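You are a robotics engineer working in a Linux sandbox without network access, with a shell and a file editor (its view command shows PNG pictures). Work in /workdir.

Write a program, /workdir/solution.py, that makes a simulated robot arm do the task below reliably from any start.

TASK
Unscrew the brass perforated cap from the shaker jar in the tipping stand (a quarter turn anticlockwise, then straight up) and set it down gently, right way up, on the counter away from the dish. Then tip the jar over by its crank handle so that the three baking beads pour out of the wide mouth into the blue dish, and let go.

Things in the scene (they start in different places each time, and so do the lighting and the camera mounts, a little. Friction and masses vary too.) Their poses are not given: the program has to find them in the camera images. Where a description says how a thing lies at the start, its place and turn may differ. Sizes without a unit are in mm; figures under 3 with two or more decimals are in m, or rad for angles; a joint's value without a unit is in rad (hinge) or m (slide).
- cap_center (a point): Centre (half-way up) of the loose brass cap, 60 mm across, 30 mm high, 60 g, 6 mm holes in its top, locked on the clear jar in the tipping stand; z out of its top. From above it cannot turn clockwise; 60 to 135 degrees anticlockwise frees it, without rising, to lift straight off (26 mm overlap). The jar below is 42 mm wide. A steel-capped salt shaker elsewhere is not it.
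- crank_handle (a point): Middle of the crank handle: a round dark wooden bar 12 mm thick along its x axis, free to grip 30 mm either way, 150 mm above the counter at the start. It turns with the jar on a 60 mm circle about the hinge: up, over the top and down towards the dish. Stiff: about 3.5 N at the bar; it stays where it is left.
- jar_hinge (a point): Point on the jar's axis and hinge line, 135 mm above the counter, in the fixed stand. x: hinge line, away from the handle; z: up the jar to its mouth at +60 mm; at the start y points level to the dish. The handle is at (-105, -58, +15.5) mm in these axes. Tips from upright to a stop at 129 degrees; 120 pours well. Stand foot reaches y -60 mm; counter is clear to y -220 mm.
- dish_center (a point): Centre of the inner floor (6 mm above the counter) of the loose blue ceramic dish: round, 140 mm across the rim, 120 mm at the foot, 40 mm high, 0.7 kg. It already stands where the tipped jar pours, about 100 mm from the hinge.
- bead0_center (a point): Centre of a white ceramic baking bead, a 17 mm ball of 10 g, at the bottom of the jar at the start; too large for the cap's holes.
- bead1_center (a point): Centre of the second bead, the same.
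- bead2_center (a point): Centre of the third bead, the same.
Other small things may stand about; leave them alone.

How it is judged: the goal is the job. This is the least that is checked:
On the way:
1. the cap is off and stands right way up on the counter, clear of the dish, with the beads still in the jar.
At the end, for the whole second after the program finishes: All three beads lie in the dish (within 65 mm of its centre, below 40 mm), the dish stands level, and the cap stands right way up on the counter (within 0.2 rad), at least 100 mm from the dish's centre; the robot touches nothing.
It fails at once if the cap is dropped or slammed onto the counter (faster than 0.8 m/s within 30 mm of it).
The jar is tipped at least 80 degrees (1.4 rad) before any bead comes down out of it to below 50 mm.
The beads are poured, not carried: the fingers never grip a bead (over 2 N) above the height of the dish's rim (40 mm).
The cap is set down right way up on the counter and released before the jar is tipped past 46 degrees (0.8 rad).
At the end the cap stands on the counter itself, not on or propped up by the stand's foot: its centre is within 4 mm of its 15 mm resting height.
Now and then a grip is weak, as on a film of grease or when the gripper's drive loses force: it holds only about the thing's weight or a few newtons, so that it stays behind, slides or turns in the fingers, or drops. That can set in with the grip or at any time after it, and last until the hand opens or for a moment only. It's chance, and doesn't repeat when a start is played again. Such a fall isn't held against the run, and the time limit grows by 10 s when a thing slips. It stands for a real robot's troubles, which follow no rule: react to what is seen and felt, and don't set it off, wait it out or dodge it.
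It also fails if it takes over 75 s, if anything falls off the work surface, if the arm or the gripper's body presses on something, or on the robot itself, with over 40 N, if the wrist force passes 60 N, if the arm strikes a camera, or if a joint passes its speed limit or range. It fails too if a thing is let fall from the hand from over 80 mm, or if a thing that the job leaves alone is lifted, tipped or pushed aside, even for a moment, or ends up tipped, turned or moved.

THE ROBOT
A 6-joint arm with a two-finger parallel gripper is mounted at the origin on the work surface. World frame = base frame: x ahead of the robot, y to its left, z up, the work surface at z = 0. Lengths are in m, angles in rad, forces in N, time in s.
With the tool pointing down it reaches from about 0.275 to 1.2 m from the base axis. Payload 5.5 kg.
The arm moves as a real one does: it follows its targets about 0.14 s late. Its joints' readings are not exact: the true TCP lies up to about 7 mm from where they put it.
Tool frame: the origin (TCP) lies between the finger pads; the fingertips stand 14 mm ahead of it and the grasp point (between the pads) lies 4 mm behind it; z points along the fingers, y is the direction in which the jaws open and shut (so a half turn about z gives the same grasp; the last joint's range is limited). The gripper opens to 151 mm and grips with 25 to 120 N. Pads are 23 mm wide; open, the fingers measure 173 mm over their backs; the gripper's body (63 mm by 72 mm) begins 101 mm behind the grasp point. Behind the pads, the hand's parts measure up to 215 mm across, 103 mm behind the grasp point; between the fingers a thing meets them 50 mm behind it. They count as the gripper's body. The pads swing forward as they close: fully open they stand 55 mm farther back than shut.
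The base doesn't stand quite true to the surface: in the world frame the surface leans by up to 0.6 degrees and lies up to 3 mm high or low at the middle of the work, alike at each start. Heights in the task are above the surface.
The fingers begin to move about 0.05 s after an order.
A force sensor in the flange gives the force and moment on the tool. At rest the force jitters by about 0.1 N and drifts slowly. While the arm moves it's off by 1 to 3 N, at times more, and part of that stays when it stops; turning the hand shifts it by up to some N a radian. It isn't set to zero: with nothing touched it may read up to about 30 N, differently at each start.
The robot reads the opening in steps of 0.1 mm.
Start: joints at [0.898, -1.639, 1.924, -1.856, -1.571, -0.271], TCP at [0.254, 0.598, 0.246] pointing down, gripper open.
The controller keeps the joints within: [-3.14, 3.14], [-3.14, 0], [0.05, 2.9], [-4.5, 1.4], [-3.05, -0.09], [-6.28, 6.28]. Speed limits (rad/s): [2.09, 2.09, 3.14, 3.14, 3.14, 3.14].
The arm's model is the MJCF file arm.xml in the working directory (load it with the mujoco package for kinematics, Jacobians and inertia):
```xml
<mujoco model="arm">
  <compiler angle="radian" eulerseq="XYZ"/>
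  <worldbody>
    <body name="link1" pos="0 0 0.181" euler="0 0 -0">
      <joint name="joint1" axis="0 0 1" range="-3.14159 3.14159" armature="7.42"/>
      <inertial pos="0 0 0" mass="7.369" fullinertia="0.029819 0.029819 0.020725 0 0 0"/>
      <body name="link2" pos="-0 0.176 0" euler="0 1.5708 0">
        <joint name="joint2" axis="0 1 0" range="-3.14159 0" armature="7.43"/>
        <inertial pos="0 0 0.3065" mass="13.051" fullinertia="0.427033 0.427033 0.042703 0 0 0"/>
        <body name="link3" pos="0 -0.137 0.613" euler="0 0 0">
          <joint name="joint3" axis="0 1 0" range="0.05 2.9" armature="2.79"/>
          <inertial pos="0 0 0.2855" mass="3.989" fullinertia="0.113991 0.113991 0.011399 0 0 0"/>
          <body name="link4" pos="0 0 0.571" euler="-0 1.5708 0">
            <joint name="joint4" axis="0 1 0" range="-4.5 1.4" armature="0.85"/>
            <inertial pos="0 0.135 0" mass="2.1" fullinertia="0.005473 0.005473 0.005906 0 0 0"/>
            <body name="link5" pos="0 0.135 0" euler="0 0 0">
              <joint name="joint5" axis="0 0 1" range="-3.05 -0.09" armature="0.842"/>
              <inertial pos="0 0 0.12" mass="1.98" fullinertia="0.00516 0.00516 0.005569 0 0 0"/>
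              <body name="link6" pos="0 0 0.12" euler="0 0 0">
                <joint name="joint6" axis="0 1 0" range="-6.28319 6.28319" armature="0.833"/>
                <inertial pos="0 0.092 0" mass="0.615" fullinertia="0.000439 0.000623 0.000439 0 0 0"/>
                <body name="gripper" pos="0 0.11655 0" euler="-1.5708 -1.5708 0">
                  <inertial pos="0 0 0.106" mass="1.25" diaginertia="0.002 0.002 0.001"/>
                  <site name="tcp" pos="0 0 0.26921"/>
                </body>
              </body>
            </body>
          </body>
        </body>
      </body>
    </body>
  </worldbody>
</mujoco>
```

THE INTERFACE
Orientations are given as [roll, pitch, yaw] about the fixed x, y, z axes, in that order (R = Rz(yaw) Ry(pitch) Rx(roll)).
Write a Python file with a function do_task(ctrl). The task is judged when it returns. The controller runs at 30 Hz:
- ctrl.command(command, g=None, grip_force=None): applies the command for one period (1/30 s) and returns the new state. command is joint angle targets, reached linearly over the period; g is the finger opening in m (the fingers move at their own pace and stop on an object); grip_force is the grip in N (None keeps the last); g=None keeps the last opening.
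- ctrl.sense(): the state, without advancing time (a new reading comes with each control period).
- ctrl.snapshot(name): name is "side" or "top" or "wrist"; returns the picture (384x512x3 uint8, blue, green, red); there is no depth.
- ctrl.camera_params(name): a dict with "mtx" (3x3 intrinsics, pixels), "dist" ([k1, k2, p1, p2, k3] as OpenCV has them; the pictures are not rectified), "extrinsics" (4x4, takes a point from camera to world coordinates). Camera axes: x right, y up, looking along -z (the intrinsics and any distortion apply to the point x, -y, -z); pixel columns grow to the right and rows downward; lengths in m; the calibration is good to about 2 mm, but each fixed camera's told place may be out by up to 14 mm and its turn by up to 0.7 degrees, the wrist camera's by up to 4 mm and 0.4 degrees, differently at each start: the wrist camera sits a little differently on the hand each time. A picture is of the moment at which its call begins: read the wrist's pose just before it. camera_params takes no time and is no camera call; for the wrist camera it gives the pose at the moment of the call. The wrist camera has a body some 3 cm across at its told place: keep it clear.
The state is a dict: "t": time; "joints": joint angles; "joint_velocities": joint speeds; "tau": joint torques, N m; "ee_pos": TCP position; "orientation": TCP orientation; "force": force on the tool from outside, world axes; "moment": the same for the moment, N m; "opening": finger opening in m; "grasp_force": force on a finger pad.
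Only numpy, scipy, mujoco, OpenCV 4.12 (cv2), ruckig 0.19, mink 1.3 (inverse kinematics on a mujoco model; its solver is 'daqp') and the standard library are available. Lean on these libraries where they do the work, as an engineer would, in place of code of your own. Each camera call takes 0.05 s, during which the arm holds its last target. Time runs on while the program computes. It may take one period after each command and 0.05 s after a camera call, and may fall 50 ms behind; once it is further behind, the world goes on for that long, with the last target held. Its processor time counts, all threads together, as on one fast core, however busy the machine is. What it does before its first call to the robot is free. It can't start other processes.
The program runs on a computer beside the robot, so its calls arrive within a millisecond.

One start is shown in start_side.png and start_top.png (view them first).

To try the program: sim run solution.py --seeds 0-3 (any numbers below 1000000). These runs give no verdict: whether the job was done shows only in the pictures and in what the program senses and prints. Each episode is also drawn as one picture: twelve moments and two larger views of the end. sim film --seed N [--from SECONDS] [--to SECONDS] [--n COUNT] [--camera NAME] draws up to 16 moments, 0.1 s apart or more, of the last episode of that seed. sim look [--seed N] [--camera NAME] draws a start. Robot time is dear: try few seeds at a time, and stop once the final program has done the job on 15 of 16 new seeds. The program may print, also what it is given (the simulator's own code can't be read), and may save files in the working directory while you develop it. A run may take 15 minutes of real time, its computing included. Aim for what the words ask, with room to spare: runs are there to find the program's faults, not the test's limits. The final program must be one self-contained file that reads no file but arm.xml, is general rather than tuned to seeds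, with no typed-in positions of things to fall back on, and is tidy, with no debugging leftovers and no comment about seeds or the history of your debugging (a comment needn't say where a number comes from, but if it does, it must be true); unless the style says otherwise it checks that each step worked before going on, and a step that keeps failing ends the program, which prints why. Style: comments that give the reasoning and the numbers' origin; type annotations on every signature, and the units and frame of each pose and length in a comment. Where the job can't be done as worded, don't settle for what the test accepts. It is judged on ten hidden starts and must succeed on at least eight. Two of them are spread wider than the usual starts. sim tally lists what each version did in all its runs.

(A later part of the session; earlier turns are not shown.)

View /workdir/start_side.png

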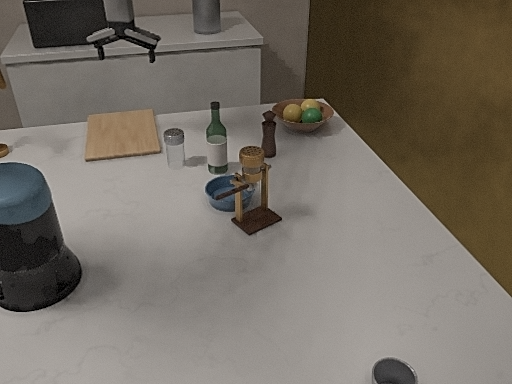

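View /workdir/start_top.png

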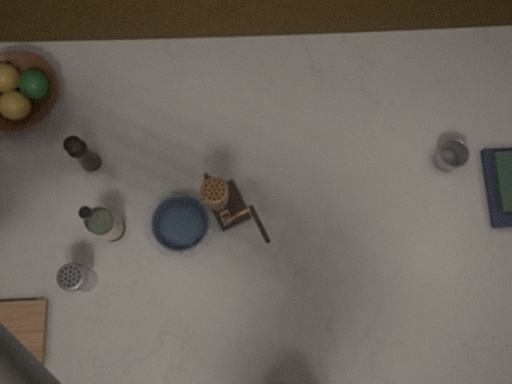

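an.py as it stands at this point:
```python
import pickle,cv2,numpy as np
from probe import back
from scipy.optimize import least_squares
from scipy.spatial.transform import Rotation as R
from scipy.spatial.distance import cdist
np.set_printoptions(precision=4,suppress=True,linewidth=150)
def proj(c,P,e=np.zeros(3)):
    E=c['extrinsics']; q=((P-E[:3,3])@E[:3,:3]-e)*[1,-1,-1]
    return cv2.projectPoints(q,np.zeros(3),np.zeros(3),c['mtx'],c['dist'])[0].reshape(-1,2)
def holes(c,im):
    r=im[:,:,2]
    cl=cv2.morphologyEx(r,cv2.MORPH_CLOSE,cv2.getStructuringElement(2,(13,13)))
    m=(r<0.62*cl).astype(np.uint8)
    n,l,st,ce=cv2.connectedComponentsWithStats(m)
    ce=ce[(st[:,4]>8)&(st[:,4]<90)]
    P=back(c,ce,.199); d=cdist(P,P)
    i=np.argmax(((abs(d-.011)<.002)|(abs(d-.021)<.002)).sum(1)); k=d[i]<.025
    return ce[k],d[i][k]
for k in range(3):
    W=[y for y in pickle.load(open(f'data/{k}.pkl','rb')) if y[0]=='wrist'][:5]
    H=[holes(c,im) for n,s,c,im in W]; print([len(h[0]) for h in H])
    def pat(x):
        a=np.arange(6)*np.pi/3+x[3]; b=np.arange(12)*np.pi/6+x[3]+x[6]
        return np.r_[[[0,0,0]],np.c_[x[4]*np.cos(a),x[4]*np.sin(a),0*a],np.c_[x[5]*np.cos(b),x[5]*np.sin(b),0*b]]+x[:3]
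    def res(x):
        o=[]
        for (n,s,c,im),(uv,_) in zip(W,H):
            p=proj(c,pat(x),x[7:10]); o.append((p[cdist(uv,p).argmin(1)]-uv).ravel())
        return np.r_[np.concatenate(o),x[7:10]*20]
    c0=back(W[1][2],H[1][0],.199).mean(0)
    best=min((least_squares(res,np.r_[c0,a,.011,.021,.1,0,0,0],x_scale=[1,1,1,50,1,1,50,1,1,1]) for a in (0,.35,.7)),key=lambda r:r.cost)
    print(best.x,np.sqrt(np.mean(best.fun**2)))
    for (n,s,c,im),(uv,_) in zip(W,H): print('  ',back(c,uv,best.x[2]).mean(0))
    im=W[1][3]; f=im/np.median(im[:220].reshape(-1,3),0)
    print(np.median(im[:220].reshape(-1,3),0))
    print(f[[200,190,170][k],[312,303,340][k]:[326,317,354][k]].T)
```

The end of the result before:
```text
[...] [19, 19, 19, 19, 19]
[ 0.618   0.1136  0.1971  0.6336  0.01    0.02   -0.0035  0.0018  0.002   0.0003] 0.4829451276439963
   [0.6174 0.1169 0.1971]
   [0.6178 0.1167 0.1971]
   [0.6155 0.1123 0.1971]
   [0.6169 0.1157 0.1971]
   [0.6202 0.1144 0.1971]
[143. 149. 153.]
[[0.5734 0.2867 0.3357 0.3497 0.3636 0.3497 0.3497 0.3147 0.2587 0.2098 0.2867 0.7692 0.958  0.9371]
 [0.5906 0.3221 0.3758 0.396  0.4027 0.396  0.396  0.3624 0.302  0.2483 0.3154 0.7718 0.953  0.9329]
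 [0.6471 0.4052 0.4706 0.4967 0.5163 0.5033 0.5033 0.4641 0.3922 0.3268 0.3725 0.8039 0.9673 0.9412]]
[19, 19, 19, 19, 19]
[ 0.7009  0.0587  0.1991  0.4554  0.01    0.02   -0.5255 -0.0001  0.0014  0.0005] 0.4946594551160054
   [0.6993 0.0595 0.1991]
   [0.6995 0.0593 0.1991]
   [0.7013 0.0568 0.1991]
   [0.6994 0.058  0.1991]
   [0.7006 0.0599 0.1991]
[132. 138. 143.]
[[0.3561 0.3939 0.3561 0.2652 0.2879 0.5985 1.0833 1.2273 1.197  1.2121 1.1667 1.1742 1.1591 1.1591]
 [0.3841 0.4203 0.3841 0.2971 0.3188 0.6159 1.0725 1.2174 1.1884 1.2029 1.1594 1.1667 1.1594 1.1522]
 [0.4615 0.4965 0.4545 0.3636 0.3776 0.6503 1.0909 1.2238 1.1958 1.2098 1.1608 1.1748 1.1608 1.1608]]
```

```bash
cd /workdir; cat > solution.py <<'E'
"""Unscrew the shaker's cap, set it on the counter, and crank the jar over to pour its beads.

The top camera finds the stand roughly; the wrist camera then measures everything that is touched,
so the errors of the joint readings largely cancel. The hand points straight down throughout.

Units are m, rad, N and s. A "pose" is [x, y, z, yaw] of the TCP in the world frame. The "stand
frame" has its origin at the hinge point, x along the hinge, y level towards the dish and z up.
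"""
from __future__ import annotations

from dataclasses import dataclass
from typing import Any, Callable

import cv2
import mink
import mujoco
import numpy as np
from ruckig import InputParameter, Ruckig, Synchronization, Trajectory
from scipy.optimize import least_squares
from scipy.spatial.distance import cdist
from scipy.spatial.transform import Rotation

Array = np.ndarray
State = dict[str, Any]

PERIOD = 1 / 30  # s

# Sizes from the task's description (m; heights above the counter).
HINGE_HEIGHT = 0.135
CAP_RADIUS = 0.030
CAP_HEIGHT = 0.030
CAP_OVERLAP = 0.026
CAP_TOP_ON_JAR = HINGE_HEIGHT + 0.060 - CAP_OVERLAP + CAP_HEIGHT
HOLE_DIAMETER = 0.006
BAR_RADIUS = 0.006
BAR_HALF_LENGTH = 0.030
BAR_X = -0.105  # middle of the handle, stand frame
CRANK_RADIUS = 0.060
CRANK_START = float(np.arctan2(0.0155, -0.058))  # rad from the stand's y towards z, jar upright
DISH_RADIUS = 0.070
DISH_HEIGHT = 0.040
DISH_DISTANCE = 0.100
BEAD_RADIUS = 0.0085
BEAD_COUNT = 3

# The cap's holes in its own frame (m), measured in wrist pictures: one in the middle, 6 on a
# 10 mm ring and 12 on a 20 mm ring. The pattern repeats every 60 degrees.
HOLE_RINGS = ((0.0, 1), (0.010, 6), (0.020, 12))
HOLES = np.array([[r * np.cos(2 * np.pi * k / n), r * np.sin(2 * np.pi * k / n), 0.0]
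                  for r, n in HOLE_RINGS for k in range(n)])
HOLE_REPEAT = np.pi / 3

QUARTER_TURN = np.pi / 2
POUR_TILT = np.radians(120)
LAST_TILT = np.radians(126)  # for a bead that stays behind; the stop is at 129 degrees

# The fingertips stand 14 mm ahead of the TCP when shut. An 80 mm swinging link gives the stated
# retreat when open, and 6 mm at the cap's width.
TIP_AHEAD_ON_CAP = 0.008
CAP_GRIP_DEPTH = 0.021  # tips below the cap's top: 9 mm short of its rim, for 4 mm of camera error
CAP_OPENING = 0.090
BAR_OPENING = 0.045
CAP_GRIP_FORCE = 50.0
BAR_GRIP_FORCE = 25.0  # the least there is, since the bar has to turn between the pads

TRAVEL_HEIGHT = 0.33  # TCP, world frame: above the bottle, the tallest thing about
WORK_HEIGHT = 0.25  # TCP, world frame: the fingertips clear the capped jar and the crank's circle
TRIES = 4


class Failure(Exception):
    """A step that cannot be made to work; the text says why."""


def spin(yaw: float) -> Array:
    """Rotation matrix for a turn of `yaw` about the world's z."""
    return Rotation.from_euler("z", yaw).as_matrix()


def pose_at(point: Array, height: float, yaw: float) -> Array:
    """The pose over world `point` with the TCP at world z `height`."""
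    return np.array([point[0], point[1], height, yaw])


# ------------------------------------------------------------------------------------- seeing


@dataclass
class View:
    """A picture and the camera that took it."""

    image: Array  # blue, green, red as floats, scaled so that the counter is about (1, 1, 1)
    matrix: Array
    distortion: Array
    rotation: Array  # camera (OpenCV's axes) to world
    origin: Array  # world frame

    def pixels(self, points: Array) -> Array:
        """Pixels (..., 2) of world points (..., 3)."""
        local = (points.reshape(-1, 3) - self.origin) @ self.rotation
        flat = local[:, :2] / local[:, 2:]
        # Only k1 and k2 matter here, and cv2.projectPoints is too slow for whole grids.
        r2 = (flat ** 2).sum(1, keepdims=True)
        flat = flat * (1 + self.distortion[0] * r2 + self.distortion[1] * r2 ** 2)
        return (flat * np.diag(self.matrix)[:2] + self.matrix[:2, 2]).reshape(*points.shape[:-1], 2)

    def on_plane(self, pixels: Array, height: float) -> Array:
        """World points (n, 3) where the rays of `pixels` meet the level plane z = `height`."""
        flat = cv2.undistortPoints(np.asarray(pixels, float).reshape(-1, 1, 2),
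                                   self.matrix, self.distortion).reshape(-1, 2)
        rays = np.c_[flat, np.ones(len(flat))] @ self.rotation.T
        return self.origin + rays * ((height - self.origin[2]) / rays[:, 2:])

    def sample(self, layer: Array, points: Array) -> Array:
        """Values of an image-sized `layer` at a grid (rows, columns, 3) of world points."""
        return cv2.remap(layer, self.pixels(points).astype(np.float32), None, cv2.INTER_LINEAR)

    def scale(self, point: Array) -> float:
        """Pixels per m at a world point."""
        return self.matrix[0, 0] / ((point - self.origin) @ self.rotation[:, 2])


@dataclass
class Cap:
    """The cap, seen right way up."""

    top: Array  # middle of its top face, world frame
    turn: float  # of its holes about the world's z, known only up to HOLE_REPEAT


@dataclass
class Stand:
    """The tipping stand."""

    hinge: Array  # world frame
    yaw: float  # of the hinge line, from the world's x

    @property
    def counter(self) -> float:
        """World z of the counter under the stand."""
        return self.hinge[2] - HINGE_HEIGHT

    def to_world(self, points: Array | list[float]) -> Array:
        """World coordinates of stand-frame points (..., 3)."""
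        return self.hinge + np.asarray(points) @ spin(self.yaw).T

    def outward(self, tilt: float) -> Array:
        """World unit vector from the hinge line to the handle with the jar tipped by `tilt`."""
        return spin(self.yaw) @ [0.0, np.cos(CRANK_START - tilt), np.sin(CRANK_START - tilt)]

    def handle(self, tilt: float) -> Array:
        """World position of the handle's middle with the jar tipped by `tilt`."""
        return self.to_world([BAR_X, 0.0, 0.0]) + CRANK_RADIUS * self.outward(tilt)


def disc(diameter: float) -> Array:
    """A round structuring element about `diameter` pixels across."""
    size = 2 * int(diameter / 2) + 1
    return cv2.getStructuringElement(cv2.MORPH_ELLIPSE, (size, size))


def is_blue(image: Array) -> Array:
    """Mask of the dish's glaze. Colours are told by channel ratios, which shadows leave alone."""
    blue, _, red = cv2.split(cv2.GaussianBlur(image, (3, 3), 0))
    return (blue > 1.3 * red).astype(np.uint8)


def is_brass(image: Array) -> Array:
    """Mask of yellow metal: yellower than the dark wood, which has green below 1.2 times blue."""
    blue, green, red = cv2.split(cv2.GaussianBlur(image, (3, 3), 0))
    return ((green > 1.2 * blue) & (red > 1.35 * blue) & (red < 1.4 * green)).astype(np.uint8)


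def woodiness(image: Array) -> Array:
    """0 to 1 for dark brown, which the handle shows as about (0.36, 0.39, 0.49) of the counter."""
    blue, green, red = cv2.split(cv2.GaussianBlur(image, (5, 5), 0) + 0.01)
    brown = (red > 1.06 * blue) & (red < 1.7 * green)
    return np.clip((0.85 - image[..., 1]) / 0.35, 0, 1).astype(np.float32) * brown


def find_dishes(view: View, counter: float) -> list[Array]:
    """World centres, at rim height, of the blue things with the dish's round outline."""
    found = []
    for outline in cv2.findContours(is_blue(view.image), cv2.RETR_EXTERNAL, cv2.CHAIN_APPROX_NONE)[0]:
        if len(outline) < 60:
            continue
        rim = view.on_plane(outline, counter + DISH_HEIGHT)[:, :2].astype(np.float32)
        # The enclosing circle is still right when the jar hides a part of the rim.
        centre, radius = cv2.minEnclosingCircle(rim)
        if abs(radius - DISH_RADIUS) < 0.012 and cv2.contourArea(rim) > 0.5 * np.pi * radius ** 2:
            found.append(np.array([*centre, counter + DISH_HEIGHT]))
    return found


def find_brass_discs(view: View, height: float) -> list[Array]:
    """World centres, on the plane z = `height`, of the brass patches about as wide as the cap."""
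    scale = view.scale(view.on_plane(view.matrix[:2, 2], height)[0])
    solid = cv2.morphologyEx(is_brass(view.image), cv2.MORPH_CLOSE, disc(2 * HOLE_DIAMETER * scale))
    depth = cv2.distanceTransform(solid, cv2.DIST_L2, 5) / scale
    count, labels = cv2.connectedComponents((depth > 0.45 * CAP_RADIUS).astype(np.uint8))
    found = []
    for label in range(1, count):
        _, radius, _, pixel = cv2.minMaxLoc(depth, (labels == label).astype(np.uint8))
        if radius < 1.4 * CAP_RADIUS:
            found.append(view.on_plane(pixel, height)[0])
    return found


def find_stand_roughly(view: View) -> Stand | None:
    """The stand, to some 20 mm, from the top picture: a brass disc 100 mm from a blue dish."""
    pairs = [(cap, (dish - cap)[:2]) for cap in find_brass_discs(view, CAP_TOP_ON_JAR)
             for dish in find_dishes(view, 0.0)]
    if not pairs:
        return None
    cap, to_dish = min(pairs, key=lambda pair: abs(np.linalg.norm(pair[1]) - DISH_DISTANCE))
    if abs(np.linalg.norm(to_dish) - DISH_DISTANCE) > 0.04:
        return None
    return Stand(np.array([cap[0], cap[1], HINGE_HEIGHT]), float(np.arctan2(-to_dish[0], to_dish[1])))


def find_cap(view: View, near: Array, within: float) -> Cap | None:
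    """The cap by its holes, if it is level with its top `within` m sideways of world point `near`."""
    hole_size = HOLE_DIAMETER * view.scale(near)
    red = np.ascontiguousarray(view.image[..., 2])
    dark = red < 0.68 * cv2.morphologyEx(red, cv2.MORPH_CLOSE, disc(1.7 * hole_size + 1))
    _, _, stats, spots = cv2.connectedComponentsWithStats(dark.astype(np.uint8), connectivity=4)
    fill = stats[:, cv2.CC_STAT_AREA] / (np.pi / 4 * hole_size ** 2)
    spots = spots[(fill > 0.4) & (fill < 1.7) & (stats[:, 2:4].max(1) < 1.5 * hole_size + 1)]
    if len(spots) == 0:
        return None
    points = view.on_plane(spots, near[2])
    gaps = cdist(points, points)
    inner, outer = abs(gaps - HOLE_RINGS[1][0]) < 0.0015, abs(gaps - HOLE_RINGS[2][0]) < 0.002
    votes = (inner | outer).sum(1) * (np.linalg.norm(points - near, axis=1) < within)
    brass = cv2.blur(is_brass(view.image).astype(np.float32), (int(4 * hole_size),) * 2)
    for middle in np.argsort(-votes)[:3]:
        column, row = spots[middle].astype(int)
        if votes[middle] < 10 or brass[row, column] < 0.15:  # the salt shaker has holes too
            continue
        spokes = points[inner[middle]] - points[middle]
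        turn = np.angle(np.exp(6j * np.arctan2(spokes[:, 1], spokes[:, 0])).sum()) / 6
        seen = spots[inner[middle] | outer[middle] | (gaps[middle] == 0)]

        def misfit(guess: Array) -> Array:
            drawn = view.pixels(guess[:3] + HOLES @ spin(guess[3]).T)
            return (drawn[cdist(seen, drawn).argmin(1)] - seen).ravel()

        fit = least_squares(misfit, [*points[middle], turn], x_scale=[1, 1, 10, 50],
                            loss="soft_l1", f_scale=0.3, max_nfev=15)
        if np.median(abs(fit.fun)) < 0.0004 * view.scale(near):
            return Cap(fit.x[:3], float(fit.x[3]))
    return None


def match_bar(views: list[View], middles: Array, yaws: Array) -> int | None:
    """Index of the level bar (world `middles`, along `yaws`) that best fits the pictures, if any does.

    A bar scores where it is wood inside its outline and not wood on either flank, which the
    stand's foot and the pepper mill, of the same colour but wider, do not.
    """
    along = np.c_[np.cos(yaws), np.sin(yaws), np.zeros(len(yaws))]
    axis = middles[:, None] + along[:, None] * np.linspace(-0.9, 0.9, 14)[:, None] * BAR_HALF_LENGTH
    score = np.zeros(len(yaws))
    for view in views:
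        wood = woodiness(view.image)
        across = np.cross(along, middles - view.origin)
        across *= BAR_RADIUS / np.linalg.norm(across, axis=1, keepdims=True)
        strips = [view.sample(wood, axis + k * across[:, None]).mean(1)
                  for k in (-1.6, -1.15, -0.85, 0.0, 0.85, 1.15, 1.6)]
        score += (np.mean(strips[2:5], 0) - np.mean(strips[:2] + strips[5:], 0)) / len(views)
    best = int(score.argmax())
    return best if score[best] > 0.35 else None


def find_hinge_yaw(view: View, rough: Stand) -> float | None:
    """The hinge line's yaw, from where the handle lies around the upright jar."""
    yaws = rough.yaw + np.radians(np.arange(-40, 40, 0.1))
    best = match_bar([view], np.array([Stand(rough.hinge, yaw).handle(0.0) for yaw in yaws]), yaws)
    return None if best is None else float(yaws[best])


def find_tilt(views: list[View], stand: Stand) -> float | None:
    """How far the jar is tipped, from where the handle is on its circle."""
    tilts = np.radians(np.arange(-4, 133, 0.5))
    best = match_bar(views, np.array([stand.handle(tilt) for tilt in tilts]),
                     np.full(len(tilts), stand.yaw))
    return None if best is None else float(tilts[best])


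def find_free_spot(view: View, stand: Stand) -> Array:
    """A world point on the counter for the cap, in the strip behind the stand said to be clear."""
    cell = 0.004
    xs, ys = np.arange(-0.16, 0.10, cell), np.arange(-0.23, -0.09, cell)
    grid = np.stack([*np.meshgrid(xs, ys), np.full((len(ys), len(xs)), -HINGE_HEIGHT)], -1)
    patch = view.sample(cv2.GaussianBlur(view.image, (5, 5), 0), stand.to_world(grid))
    coloured = patch.max(2) > 1.25 * patch.min(2) + 0.02
    room = cv2.distanceTransform((~coloured).astype(np.uint8), cv2.DIST_L2, 5) * cell
    # At y = -160 mm the wrist camera, 93 mm nearer the jar, passes it with over 25 mm to spare;
    # the open fingers need 70 mm around the cap. Of equally free spots, x = 0 is the nearest.
    row = int(abs(ys + 0.160).argmin())
    merit = np.where(abs(xs) < 0.07, np.minimum(room[row], 0.07) - 0.1 * abs(xs), -np.inf)
    return stand.to_world(grid[row, merit.argmax()])


def count_beads(view: View, dish: Array) -> int:
    """How many beads lie in the dish whose rim is centred on world point `dish`."""
    cell = 0.001
    span = np.arange(-0.066, 0.066, cell)
    x, y = np.meshgrid(span, span)
    bead_level = 0.006 + BEAD_RADIUS - DISH_HEIGHT  # the floor is 6 mm above the counter
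    patch = view.sample(view.image, dish + np.stack([x, y, np.full_like(x, bead_level)], -1))
    inside = np.hypot(x, y) < 0.063
    glaze = np.median(patch[..., 2][inside])
    white = (patch[..., 0] < 1.2 * patch[..., 2]) & (patch[..., 2] > 1.3 * glaze) & inside
    depth = cv2.distanceTransform(white.astype(np.uint8), cv2.DIST_L2, 5) * cell
    beads = 0
    while True:  # touching beads merge into one patch, so take out one ball at a time
        _, radius, _, pixel = cv2.minMaxLoc(depth)
        if radius < 0.5 * BEAD_RADIUS:
            return beads
        beads += 1
        cv2.circle(depth, pixel, int(1.5 * BEAD_RADIUS / cell), 0, -1)


# ------------------------------------------------------------------------------------- moving


class Robot:
    """Smooth, force-guarded moves of the downward hand, and its cameras."""

    def __init__(self, ctrl: Any) -> None:
        self.kinematics = mink.Configuration(mujoco.MjModel.from_xml_path("arm.xml"))
        self.tcp_task = mink.FrameTask("tcp", "site", position_cost=1.0, orientation_cost=1.0)
        self.ctrl = ctrl
        self.state: State = ctrl.sense()
        self.kinematics.update(self.state["joints"])
        self.pose = np.r_[self.state["ee_pos"], self.state["orientation"][2]]  # the last one ordered
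        self.camera_error = np.zeros(3)  # true minus told wrist camera place, world axes at yaw 0

    def step(self, pose: Array, opening: float | None = None, force: float | None = None) -> None:
        """Order `pose` for one period."""
        rotation = mink.SO3.from_rpy_radians(np.pi, 0.0, pose[3])
        self.tcp_task.set_target(mink.SE3.from_rotation_and_translation(rotation, pose[:3]))
        for _ in range(2):  # successive poses are close, so two Newton steps are enough
            change = mink.solve_ik(self.kinematics, [self.tcp_task], 1.0, "daqp", damping=1e-9)
            self.kinematics.integrate_inplace(change, 1.0)
        self.pose = np.array(pose)
        self.state = self.ctrl.command(self.kinematics.q, opening, force)

    def wait(self, seconds: float) -> None:
        """Hold the pose."""
        for _ in range(round(seconds / PERIOD)):
            self.step(self.pose)

    def settle(self) -> None:
        """Let the arm, which runs 0.14 s late, come to rest."""
        for _ in range(20):
            self.step(self.pose)
            if abs(self.state["joint_velocities"]).max() < 0.006:
                return

    def force(self) -> Array:
        """The sensor's force in axes that turn with the hand, as most of its offset does; z is up."""
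        return self.state["force"] @ spin(self.state["orientation"][2])

    def move(self, goal: Array, speed: float = 0.4, turn_speed: float = 1.8, limit: float = 25.0,
             opening: float | None = None) -> bool:
        """Go straight to pose `goal`; stop and return False if the force changes by `limit` N."""
        zero = self.force()
        for pose in plan(self.pose, goal, [speed] * 3 + [turn_speed], [1.0, 1.0, 1.0, 4.0]):
            self.step(pose, opening)
            if np.linalg.norm(self.force() - zero) > limit:
                # Drop the part of the order that the arm has not yet carried out.
                self.step(np.r_[self.state["ee_pos"], self.pose[3]])
                self.settle()
                return False
        self.settle()
        return True

    def travel(self, goal: Array, speed: float = 0.4, opening: float | None = None) -> None:
        """A move to pose `goal` on which nothing should be touched."""
        if not self.move(goal, speed, opening=opening):
            raise Failure("the hand ran into something")

    def rise(self, height: float, opening: float | None = None) -> None:
        """Go straight up or down to world z `height`."""
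        self.travel(pose_at(self.pose, height, self.pose[3]), opening=opening)

    def fingers(self, opening: float, force: float | None = None) -> float:
        """Order an opening (m) and return the one at which the fingers come to rest."""
        readings = []
        for _ in range(60):
            self.step(self.pose, opening, force)
            readings.append(self.state["opening"])
            if len(readings) > 5 and np.ptp(readings[-4:]) < 0.0003:
                break
        return readings[-1]

    def look(self, name: str = "wrist") -> View:
        """Take a picture, with the wrist camera's place corrected as far as it is known."""
        camera = self.ctrl.camera_params(name)
        image = self.ctrl.snapshot(name).astype(np.float32)
        # The counter fills most of each picture, bar the wrist picture's foot, where the hand is.
        image /= np.median(image[:220:4, ::4].reshape(-1, 3), axis=0)
        origin = camera["extrinsics"][:3, 3].copy()
        if name == "wrist":
            origin += spin(self.pose[3]) @ self.camera_error
        return View(image, camera["mtx"], camera["dist"],
                    camera["extrinsics"][:3, :3] * [1, -1, -1], origin)


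def plan(start: Array, goal: Array, speed: list[float], acceleration: list[float]) -> list[Array]:
    """A jerk-limited straight line from rest to rest, one point per period."""
    request = InputParameter(len(start))
    request.current_position, request.target_position = list(start), list(goal)
    request.max_velocity, request.max_acceleration = speed, acceleration
    request.max_jerk = [7 * a for a in acceleration]  # ramps as long as the arm's own lag
    request.synchronization = Synchronization.Phase
    path = Trajectory(len(start))
    Ruckig(len(start)).calculate(request, path)
    return [np.array(path.at_time(min(k * PERIOD, path.duration))[0])
            for k in range(1, int(path.duration / PERIOD) + 2)]


def insist(attempt: Callable[[], Any], complaint: str) -> Any:
    """The first result of `attempt` that is not None, out of a few tries."""
    for _ in range(TRIES):
        result = attempt()
        if result is not None:
            return result
    raise Failure(complaint)


# ------------------------------------------------------------------------------------- the job


def survey(robot: Robot) -> tuple[Stand, Cap, Array]:
    """Measure the stand, the cap and a world spot to put it on, and correct the wrist camera."""
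    rough = insist(lambda: find_stand_roughly(robot.look("top")), "no stand and dish in the top picture")
    cap_guess = rough.to_world([0.0, 0.0, CAP_TOP_ON_JAR - HINGE_HEIGHT])
    robot.rise(TRAVEL_HEIGHT)

    def sight() -> Cap:
        return insist(lambda: find_cap(robot.look(), cap_guess, 0.06), "the cap is not on the jar")

    # An error in the camera's place turns with the hand and the cap does not, so two sightings a
    # quarter turn apart give both. The cap's axis has to be known to under a millimetre, because
    # 4 N sideways at the cap tips the jar.
    robot.travel(pose_at(rough.hinge, TRAVEL_HEIGHT, rough.yaw + QUARTER_TURN))
    robot.rise(WORK_HEIGHT)
    first = sight()
    robot.travel(pose_at(rough.hinge, WORK_HEIGHT, rough.yaw))
    second = sight()
    difference = (spin(rough.yaw + QUARTER_TURN) - spin(rough.yaw))[:2, :2]
    robot.camera_error[:2] = np.linalg.solve(difference, (second.top - first.top)[:2])
    cap = Cap(second.top + spin(rough.yaw) @ robot.camera_error, second.turn)
    hinge = cap.top - [0.0, 0.0, CAP_TOP_ON_JAR - HINGE_HEIGHT]

    # From 80 mm back the whole handle shows above the hand.
    robot.travel(pose_at(rough.to_world([-0.08, -0.03, 0.0]), WORK_HEIGHT, rough.yaw))
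    stand = Stand(hinge, insist(lambda: find_hinge_yaw(robot.look(), Stand(hinge, rough.yaw)),
                                "the crank handle is not to be seen"))
    print("survey", rough, stand, robot.camera_error, first.top, second.top)
    return stand, cap, find_free_spot(robot.look(), stand)


def grip_cap(robot: Robot, cap: Cap, yaw: float) -> bool:
    """Come down on the cap from the present height and close on it."""
    robot.travel(pose_at(cap.top, robot.pose[2], yaw), opening=CAP_OPENING)
    height = cap.top[2] - CAP_GRIP_DEPTH + TIP_AHEAD_ON_CAP
    if not robot.move(pose_at(cap.top, height, yaw), speed=0.2, limit=10.0):
        return False
    return abs(robot.fingers(0.0, CAP_GRIP_FORCE) - 2 * CAP_RADIUS) < 0.005


def held_cap(robot: Robot) -> Cap | None:
    """The cap as seen between the fingers."""
    expected = robot.pose[:3] + [0.0, 0.0, CAP_GRIP_DEPTH - TIP_AHEAD_ON_CAP]
    return find_cap(robot.look(), expected, 0.02)


def do_task(ctrl: Any) -> None:
    cv2.setNumThreads(1)
    np.set_printoptions(precision=4, suppress=True)
    robot = Robot(ctrl)
    stand, cap, spot = survey(robot)
    print(robot.state["t"], cap, spot, grip_cap(robot, cap, stand.yaw), held_cap(robot))
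    for k in (1, 2):
        print(robot.move(robot.pose + [0, 0, 0, np.pi / 4], turn_speed=1.0), held_cap(robot))
    z0 = robot.pose[2]
    print(robot.move(robot.pose + [0, 0, 0.042, 0], speed=0.05, limit=12), held_cap(robot))
    robot.travel(pose_at(spot, robot.pose[2], robot.pose[3]))
    robot.rise(z0 - 0.169 + 0.008)
    print(held_cap(robot))
    print(robot.move(robot.pose - [0, 0, 0.02, 0], speed=0.01, limit=3), z0 - robot.pose[2])
    robot.fingers(CAP_OPENING)
    robot.rise(robot.pose[2] + 0.05)
    print(find_cap(robot.look(), spot + [0, 0, 0.03], 0.03))
    robot.rise(WORK_HEIGHT)
    def tilt_now() -> float:
        views = []
        for y in (0.06, -0.06):
            robot.travel(pose_at(stand.to_world([-0.13, y, 0]), 0.27, stand.yaw))
            views.append(robot.look())
        return find_tilt(views, stand)
    tilt = tilt_now()
    print(robot.state["t"], np.degrees(tilt))
    robot.travel(pose_at(stand.handle(tilt), WORK_HEIGHT, stand.yaw), opening=BAR_OPENING)
    off = np.array([0, 0, -0.004])
    robot.travel(np.r_[stand.handle(tilt) + off, stand.yaw], speed=0.2)
    print(robot.fingers(0.0, BAR_GRIP_FORCE))
    robot.look()
    zero = robot.state["force"]
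    shift = np.zeros(3)
    for (a,) in plan([tilt], [POUR_TILT], [0.4], [1.0]):
        out = stand.outward(a)
        f = (robot.state["force"] - zero) @ out
        shift += out * 0.0005 * PERIOD * np.sign(f) * max(abs(f) - 3, 0)
        robot.step(np.r_[stand.handle(a) + off + shift, stand.yaw])
    print(shift)
    robot.wait(1.0)
    robot.look()
    robot.fingers(BAR_OPENING)
    robot.rise(0.27)
    print(np.degrees(tilt_now()))
    robot.travel(pose_at(stand.to_world([-0.09, 0.13, 0]), 0.27, stand.yaw))
    v = robot.look()
    d = find_dishes(v, stand.counter)
    print(d, [count_beads(v, x) for x in d])
E
cat > wrap.txt <<'E'

_inner = do_task
def do_task(ctrl):
    import pickle, os, time
    log=[]; views=[]
    class C:
        def sense(s): return ctrl.sense()
        def camera_params(s,n): return ctrl.camera_params(n)
        def command(s,q,g=None,f=None):
            st=ctrl.command(q,g,f); log.append(st); return st
        def snapshot(s,n):
            st=ctrl.sense(); c=ctrl.camera_params(n); im=ctrl.snapshot(n); views.append((n,st,c,im)); return im
    try: _inner(C())
    finally:
        name='data/r%d_%d.pkl'%(time.time(),abs(log[0]['force'][0])*1000 if log else 0)
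        pickle.dump((log,views),open(name,'wb')); print(name)
E
cat > offl.py <<'E'
import pickle,cv2,numpy as np,time
from solution import *
np.set_printoptions(precision=4,suppress=True,linewidth=150)
def V(x):
    n,s,c,im=x; image=im.astype(np.float32); image/=np.median(image[:220:4, ::4].reshape(-1, 3), axis=0)
    return View(image,c['mtx'],c['dist'],c['extrinsics'][:3,:3]*[1,-1,-1],c['extrinsics'][:3,3].copy())
if __name__=='__main__':
  for k in range(3):
    L=pickle.load(open(f'data/{k}.pkl','rb'))
    t=time.time(); r=find_stand_roughly(V(L[0])); print(r,time.time()-t)
    for x in L[2:7]:
        t=time.time(); c=find_cap(V(x),r.hinge+[0,0,.064],.06); t1=time.time()
        print(c,find_hinge_yaw(V(x),Stand(c.top-[0,0,.064],r.yaw)),round(t1-t,3),round(time.time()-t1,3))
  c=L[0][2]
  for i in range(7,19):
    v=V(('top',None,c,cv2.imread(f'pics/look_{i}.png'))); print(find_stand_roughly(v),len(find_dishes(v,0)),len(find_brass_discs(v,.2)))
E
python offl.py
```

```text
Stand(hinge=array([ 0.6214, -0.0937,  0.135 ]), yaw=-0.5686945996628159) 0.008976936340332031
Cap(top=array([ 0.6117, -0.088 ,  0.1979]), turn=-0.514993636569694) -0.47270149080311646 0.01 0.02
Cap(top=array([ 0.6117, -0.0885,  0.1987]), turn=-0.5134523269562996) -0.47444682005511085 0.008 0.019
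Cap(top=array([ 0.612 , -0.0943,  0.1993]), turn=-0.5108839017381303) -0.46222951529115036 0.008 0.019
Cap(top=array([ 0.6112, -0.0898,  0.2   ]), turn=-0.5132619056114939) -0.4779374785590995 0.008 0.02
Cap(top=array([ 0.6157, -0.0886,  0.1993]), turn=-0.5135490665227106) -0.47444682005511085 0.008 0.02
Stand(hinge=array([0.6114, 0.107 , 0.135 ]), yaw=-0.4446589743986628) 0.007268667221069336
Cap(top=array([0.6174, 0.1168, 0.1968]), turn=-0.4159229098331745) -0.4132430478627545 0.007 0.019
Cap(top=array([0.6178, 0.1167, 0.197 ]), turn=-0.41655087624817844) -0.4132430478627545 0.007 0.019
Cap(top=array([0.6157, 0.1126, 0.1981]), turn=-0.41557029798169953) -0.40800706010677146 0.007 0.019
Cap(top=array([0.6172, 0.1154, 0.1982]), turn=-0.4174874566795928) -0.41498837711474884 0.007 0.019
Cap(top=array([0.6201, 0.1142, 0.1976]), turn=-0.4156873120678612) -0.42022436487073195 0.006 0.018
Stand(hinge=array([0.6943, 0.0557, 0.135 ]), yaw=0.21045618000216781) 0.004279136657714844
Cap(top=array([0.6993, 0.0595, 0.1986]), turn=0.45149126517554317) 0.35531850791770914 0.006 0.018
Cap(top=array([0.6995, 0.0593, 0.1986]), turn=0.45318642622347954) 0.35706383716970347 0.006 0.018
Cap(top=array([0.7013, 0.0572, 0.1999]), turn=0.4558071661688613) 0.3640451541776809 0.007 0.019
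Cap(top=array([0.6997, 0.058 , 0.1997]), turn=0.45410745311727296) 0.3535731786657148 0.007 0.018
Cap(top=array([0.7005, 0.0597, 0.1997]), turn=0.45192545190013567) 0.35531850791770914 0.007 0.019
Stand(hinge=array([ 0.6277, -0.0903,  0.135 ]), yaw=-0.4966395178437968) 1 1
Stand(hinge=array([0.613 , 0.0161, 0.135 ]), yaw=0.5686664627525576) 1 3
Stand(hinge=array([ 0.6249, -0.0751,  0.135 ]), yaw=-0.27729661789296717) 1 5
Stand(hinge=array([ 0.6532, -0.1054,  0.135 ]), yaw=0.1891671322987938) 1 2
Stand(hinge=array([ 0.5887, -0.069 ,  0.135 ]), yaw=-0.707295883068845) 1 2
Stand(hinge=array([0.576 , 0.1228, 0.135 ]), yaw=0.23522744877575547) 1 8
Stand(hinge=array([0.6943, 0.0557, 0.135 ]), yaw=0.21045618000216781) 1 2
Stand(hinge=array([0.6248, 0.0729, 0.135 ]), yaw=-0.4788607173140141) 1 5
Stand(hinge=array([0.6822, 0.0004, 0.135 ]), yaw=-0.055089588110909075) 1 6
Stand(hinge=array([ 0.6153, -0.1317,  0.135 ]), yaw=-0.5027437964354916) 1 3
Stand(hinge=array([ 0.5576, -0.0737,  0.135 ]), yaw=-0.4042325380415803) 1 3
Stand(hinge=array([0.5731, 0.0731, 0.135 ]), yaw=0.04597577083920834) 1 4
```

```bash
cd /workdir; cat solution.py wrap.txt > dev.py; sim run dev.py --seeds 0
cat > plot.py <<'E'
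import pickle,sys,glob,cv2,numpy as np
f=sys.argv[1] if len(sys.argv)>1 else sorted(glob.glob('data/r*'))[-1]
log,views=pickle.load(open(f,'rb'))
t=np.array([s['t'] for s in log])
def panel(Y,name,lo=None,hi=None):
    Y=np.array(Y).reshape(len(t),-1); im=np.full((200,1800,3),255,np.uint8); lo=Y.min() if lo is None else lo; hi=Y.max()+1e-9 if hi is None else hi
    for x in range(0,int(t[-1])+1,2): 
        u=int(x/t[-1]*1799); cv2.line(im,(u,0),(u,200),(220,220,220)); cv2.putText(im,str(x),(u,198),0,.4,(0,0,0))
    for j in range(Y.shape[1]):
        cv2.polylines(im,[np.c_[t/t[-1]*1799,190-(Y[:,j]-lo)/(hi-lo)*180].astype(np.int32)],False,[(0,0,255),(0,160,0),(255,0,0)][j],1)
    cv2.putText(im,f'{name} {lo:.3f}..{hi:.3f}',(5,15),0,.5,(0,0,0)); return im
from scipy.spatial.transform import Rotation as R
Rz=R.from_euler('z',np.array([s['orientation'][2] for s in log])[:,None])
F=Rz.inv().apply([s['force'] for s in log]); M=Rz.inv().apply([s['moment'] for s in log])
cv2.imwrite('p.png',np.vstack([panel(F-F[0],'F'),panel(M-M[0],'M'),panel([s['ee_pos'][2] for s in log],'z'),panel([s['orientation'][2] for s in log],'yaw'),panel([s['opening'] for s in log],'open'),panel([s['grasp_force'] for s in log],'gf')]))
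W=[v[3].copy() for v in views]
for w,v in zip(W,views): cv2.putText(w,'%.1f'%v[1]['t'],(5,20),0,.6,(0,255,255),2)
W+= [W[0]*0]*(-len(W)%4)
cv2.imwrite('m.png',np.vstack([np.hstack(W[i:i+4]) for i in range(0,len(W),4)]))
E
python plot.py
```

View /workdir/p.png

View /workdir/m.png

```text
seed 0: ran (38.43 s)
  peaks (forces smoothed over 0.04 s; joint_speed as a share of its limit): {'wrist_N': 23.75, 'joint_speed': 0.73}
  printed:
    survey Stand(hinge=array([ 0.6214, -0.0937,  0.135 ]), yaw=-0.5686945996628159) Stand(hinge=array([ 0.6137, -0.0913,  0.1353]), yaw=-0.4884094540710657) [0.0032 0.     0.    ] [ 0.612  -0.094   0.1997] [ 0.611  -0.0896  0.1993]
    7.5167 Cap(top=array([ 0.6137, -0.0913,  0.1993]), turn=-0.5155018273260005) [ 0.5377 -0.2343  0.0003] True Cap(top=array([ 0.6141, -0.0918,  0.1997]), turn=-0.5137315007653694)
    True Cap(top=array([ 0.6146, -0.0917,  0.1996]), turn=0.2725818663547505)
    True Cap(top=array([ 0.6147, -0.0914,  0.1997]), turn=0.009654763111486957)
    True Cap(top=array([ 0.6141, -0.0912,  0.2411]), turn=0.009577832700864415)
    Cap(top=array([ 0.538 , -0.2341,  0.0384]), turn=0.01040039098303541)
    False 0.16662826502989894
    Cap(top=array([ 0.538 , -0.2345,  0.0324]), turn=0.012131916586995918)
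    23.4 3.5
    0.009916
    [-0.0017 -0.0033  0.0053]
    116.00000000000001
    [array([ 0.6661, -0.0011,  0.0403])] [3]
    data/r1799221658_3634.pkl
seed 0 drawn, picture: /workdir/pics/film_5_0.png
1 run
```

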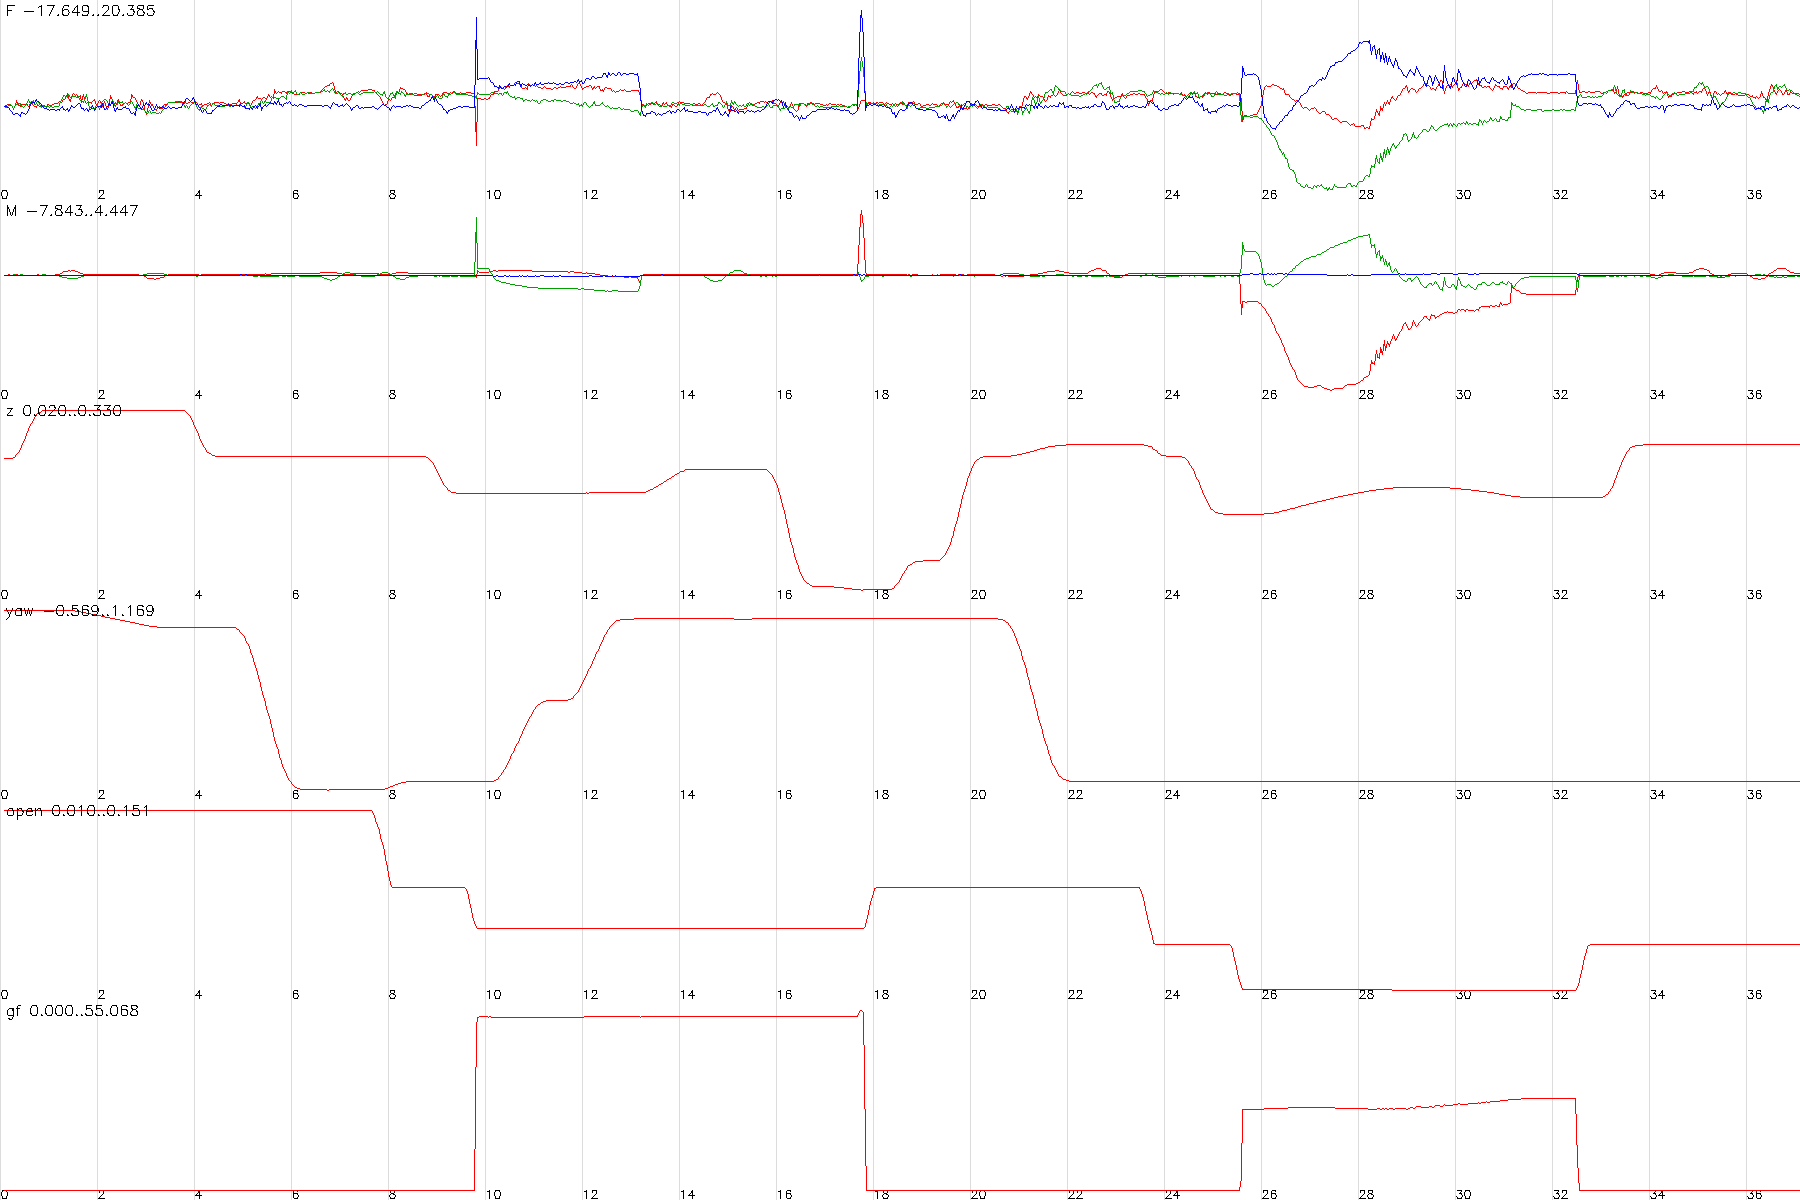

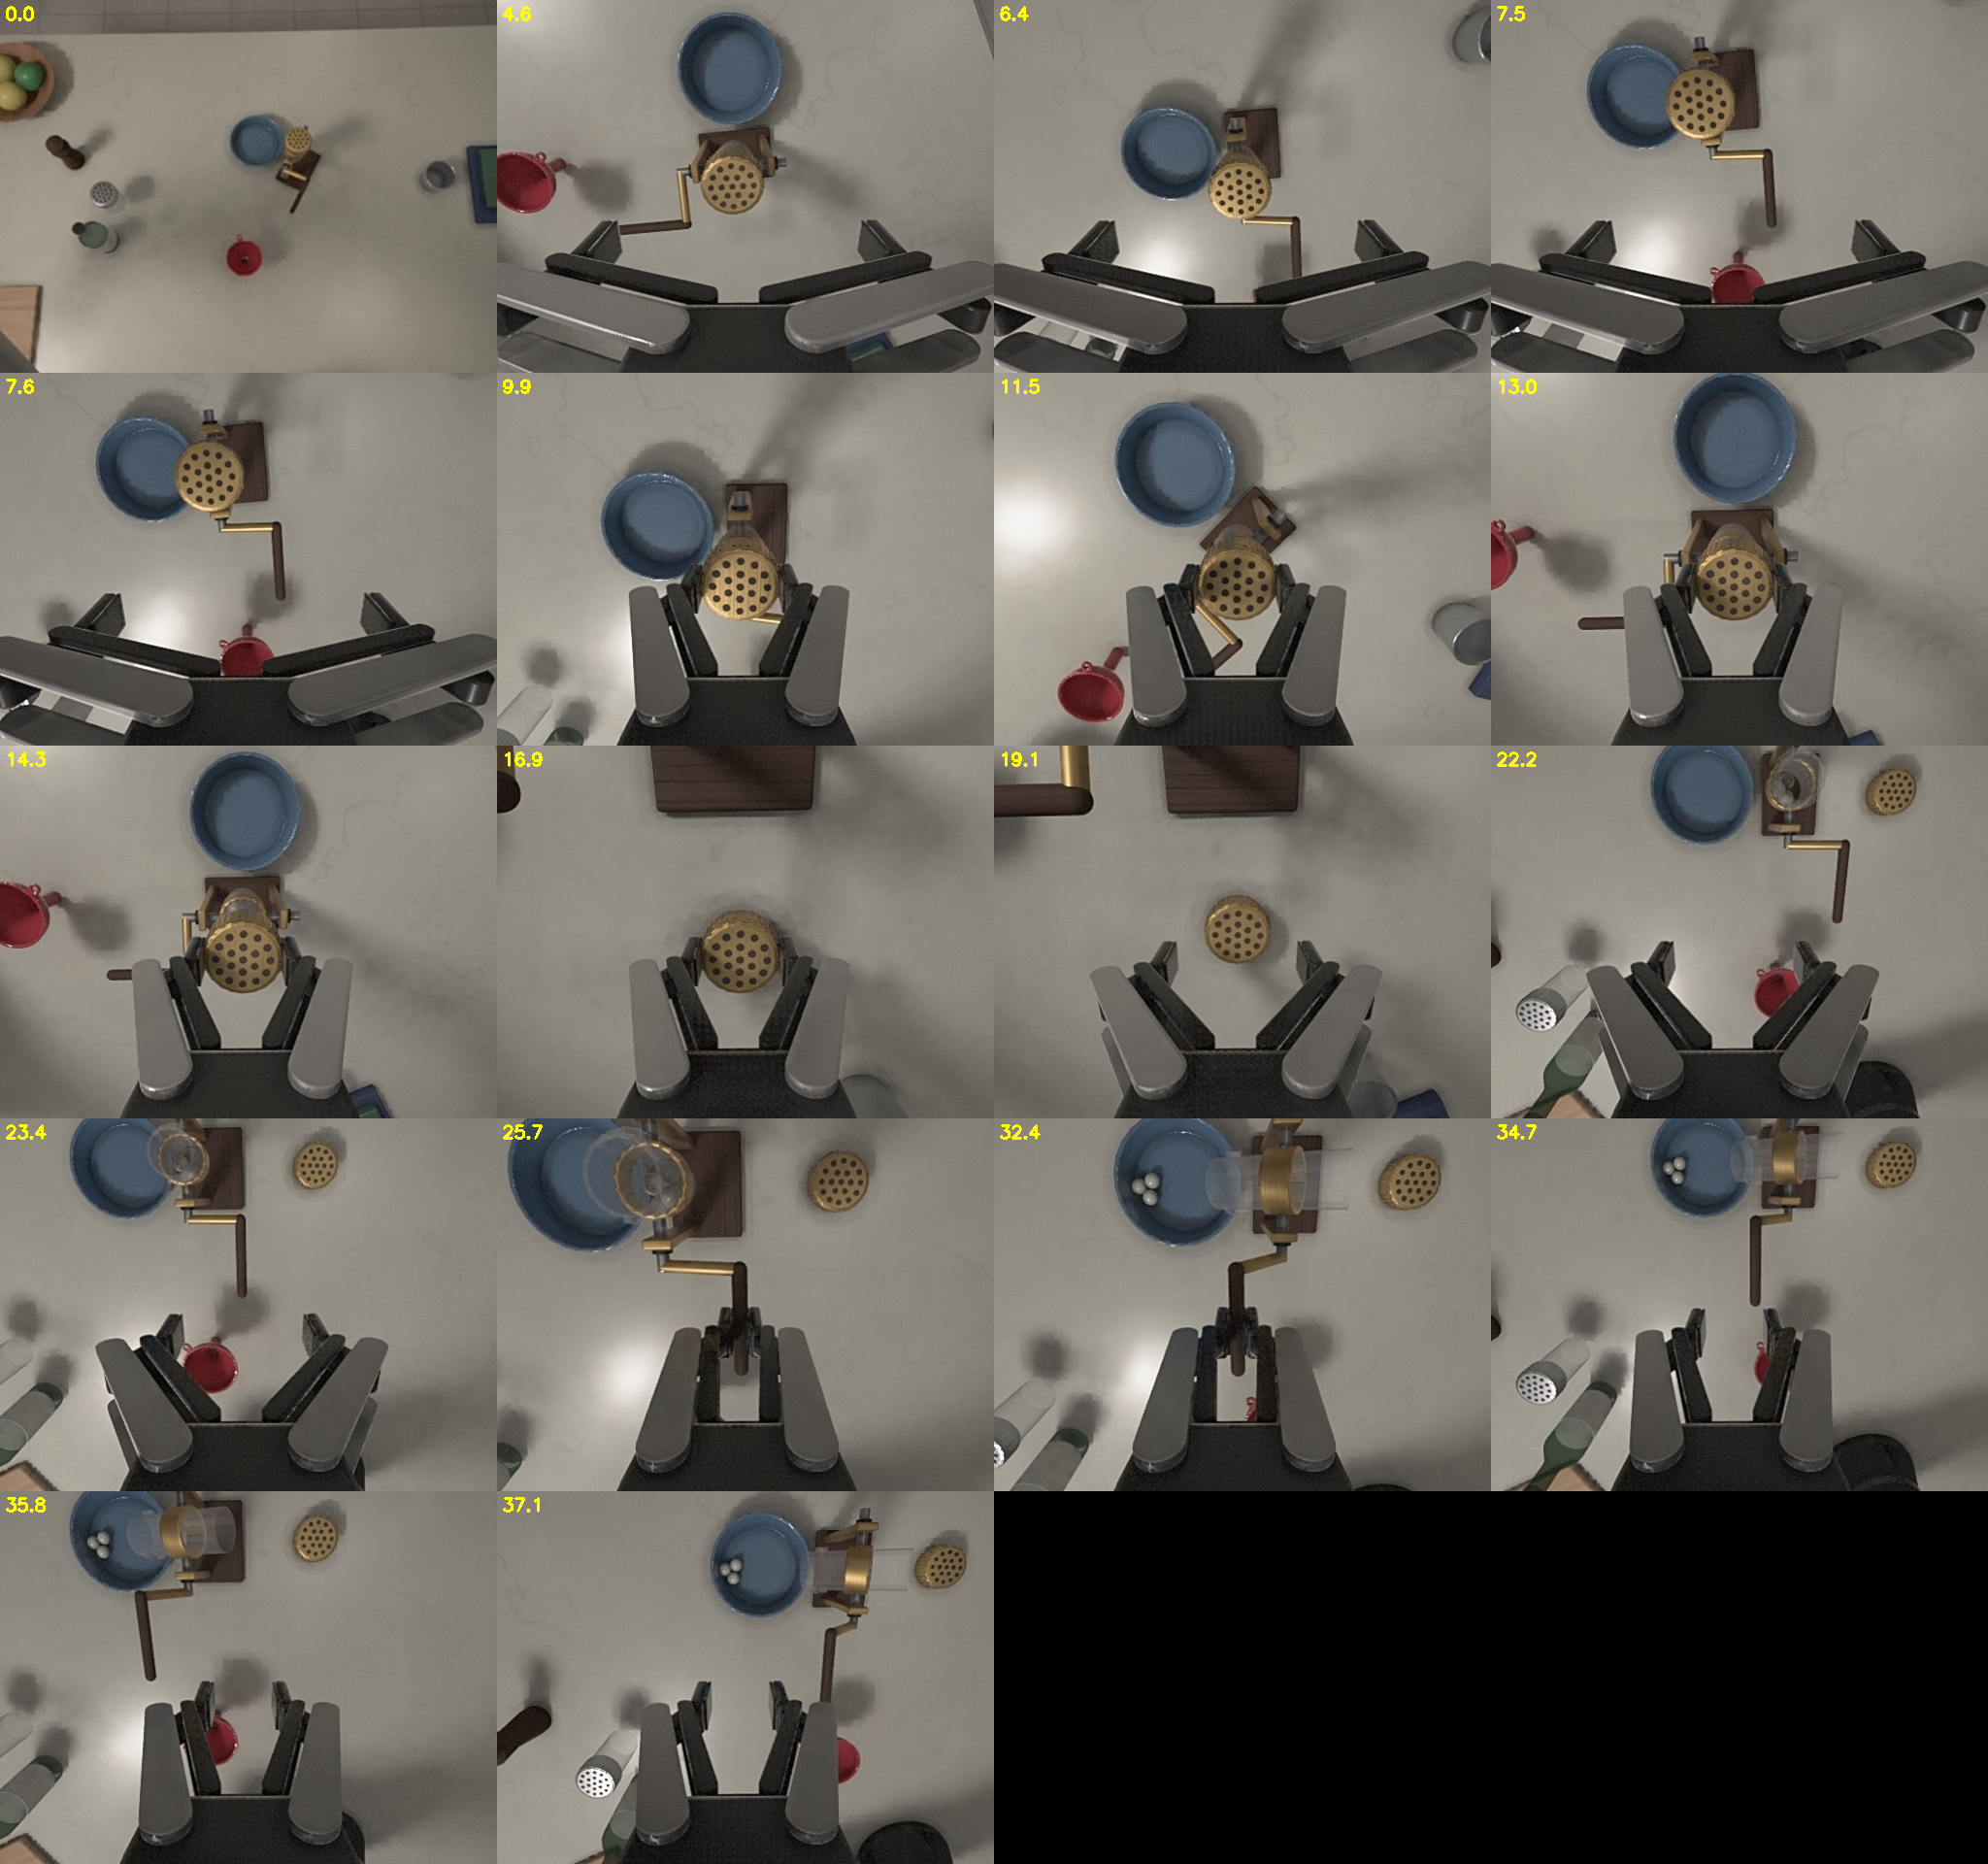

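```bash
cd /workdir; cat > an.py <<'E'
from offl import *
import glob
log,views=pickle.load(open(sorted(glob.glob('data/r*'))[0],'rb'))
def VV(i):
    v=V(views[i]); v.origin=v.origin+spin(views[i][1]['orientation'][2])@[.0032,0,0]; return v
st=Stand(np.array([ 0.6137, -0.0913,  0.1353]),-0.4884)
for i in (1,2,3,4,5): print(i,find_cap(VV(i),st.hinge+[0,0,.064],.03))
for i in (1,2,3,4,7,11,12): print(i,find_hinge_yaw(VV(i),st))
def edges(v,tilt):
    out=[]
    for x in np.linspace(-.025,.025,5):
        m=st.handle(tilt)+spin(st.yaw)@[x,0,0]; s=np.arange(-.012,.012,.0001)
        P=m+s[:,None]*spin(st.yaw)[:,1]
        g=v.sample(np.ascontiguousarray(v.image[...,1]),P[None])[0]; d=np.gradient(cv2.GaussianBlur(g[None],(0,0),4)[0])
        out.append(((s[d.argmin()]+s[d.argmax()])*500,(s[d.argmax()]-s[d.argmin()])*1000))
    return np.array(out).T
for i in (3,11,12): print(i,(VV(i).origin-st.hinge)@spin(st.yaw),edges(VV(i),0))
for i in (15,16): print(i,(VV(i).origin-st.hinge)@spin(st.yaw),edges(VV(i),np.radians(116)))
E
python an.py
```

```text
1 Cap(top=array([ 0.6137, -0.0913,  0.1997]), turn=-0.5108697595802638)
2 Cap(top=array([ 0.6137, -0.0913,  0.1993]), turn=-0.5155018277530629)
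3 Cap(top=array([ 0.614 , -0.0897,  0.1988]), turn=-0.514821975407804)
4 Cap(top=array([ 0.614 , -0.0897,  0.1987]), turn=-0.5150150009077625)
5 Cap(top=array([ 0.6141, -0.0918,  0.1997]), turn=-0.5137315005390505)
1 -0.4604747319680804
2 -0.4761826952360296
3 -0.48839999999999006
4 -0.48839999999999006
7 -0.4604747319680804
11 -0.4953813170079675
12 -0.49712664625996184
3 [ 0.0213 -0.0329  0.3251] [[-0.2  -0.35  0.15  0.25  0.3 ]
 [11.4  11.1  11.1  11.5  11.  ]]
11 [-0.0339  0.0568  0.3451] [[ 0.2   0.4   0.7   0.75  1.15]
 [11.8  11.6  11.4  12.3  12.3 ]]
12 [-0.0339 -0.0631  0.3451] [[ 1.05  1.05  1.3   1.7   1.75]
 [11.3  11.1  10.8  11.   10.9 ]]
15 [-0.0339  0.0567  0.3451] [[-0.85 -0.55 -0.35 -0.15  0.1 ]
 [11.3  11.1  11.1  11.1  10.8 ]]
16 [-0.0339 -0.0631  0.3451] [[ 0.65  0.75  0.85  0.85  1.2 ]
 [11.5  12.1  11.5  11.9  11.8 ]]
```

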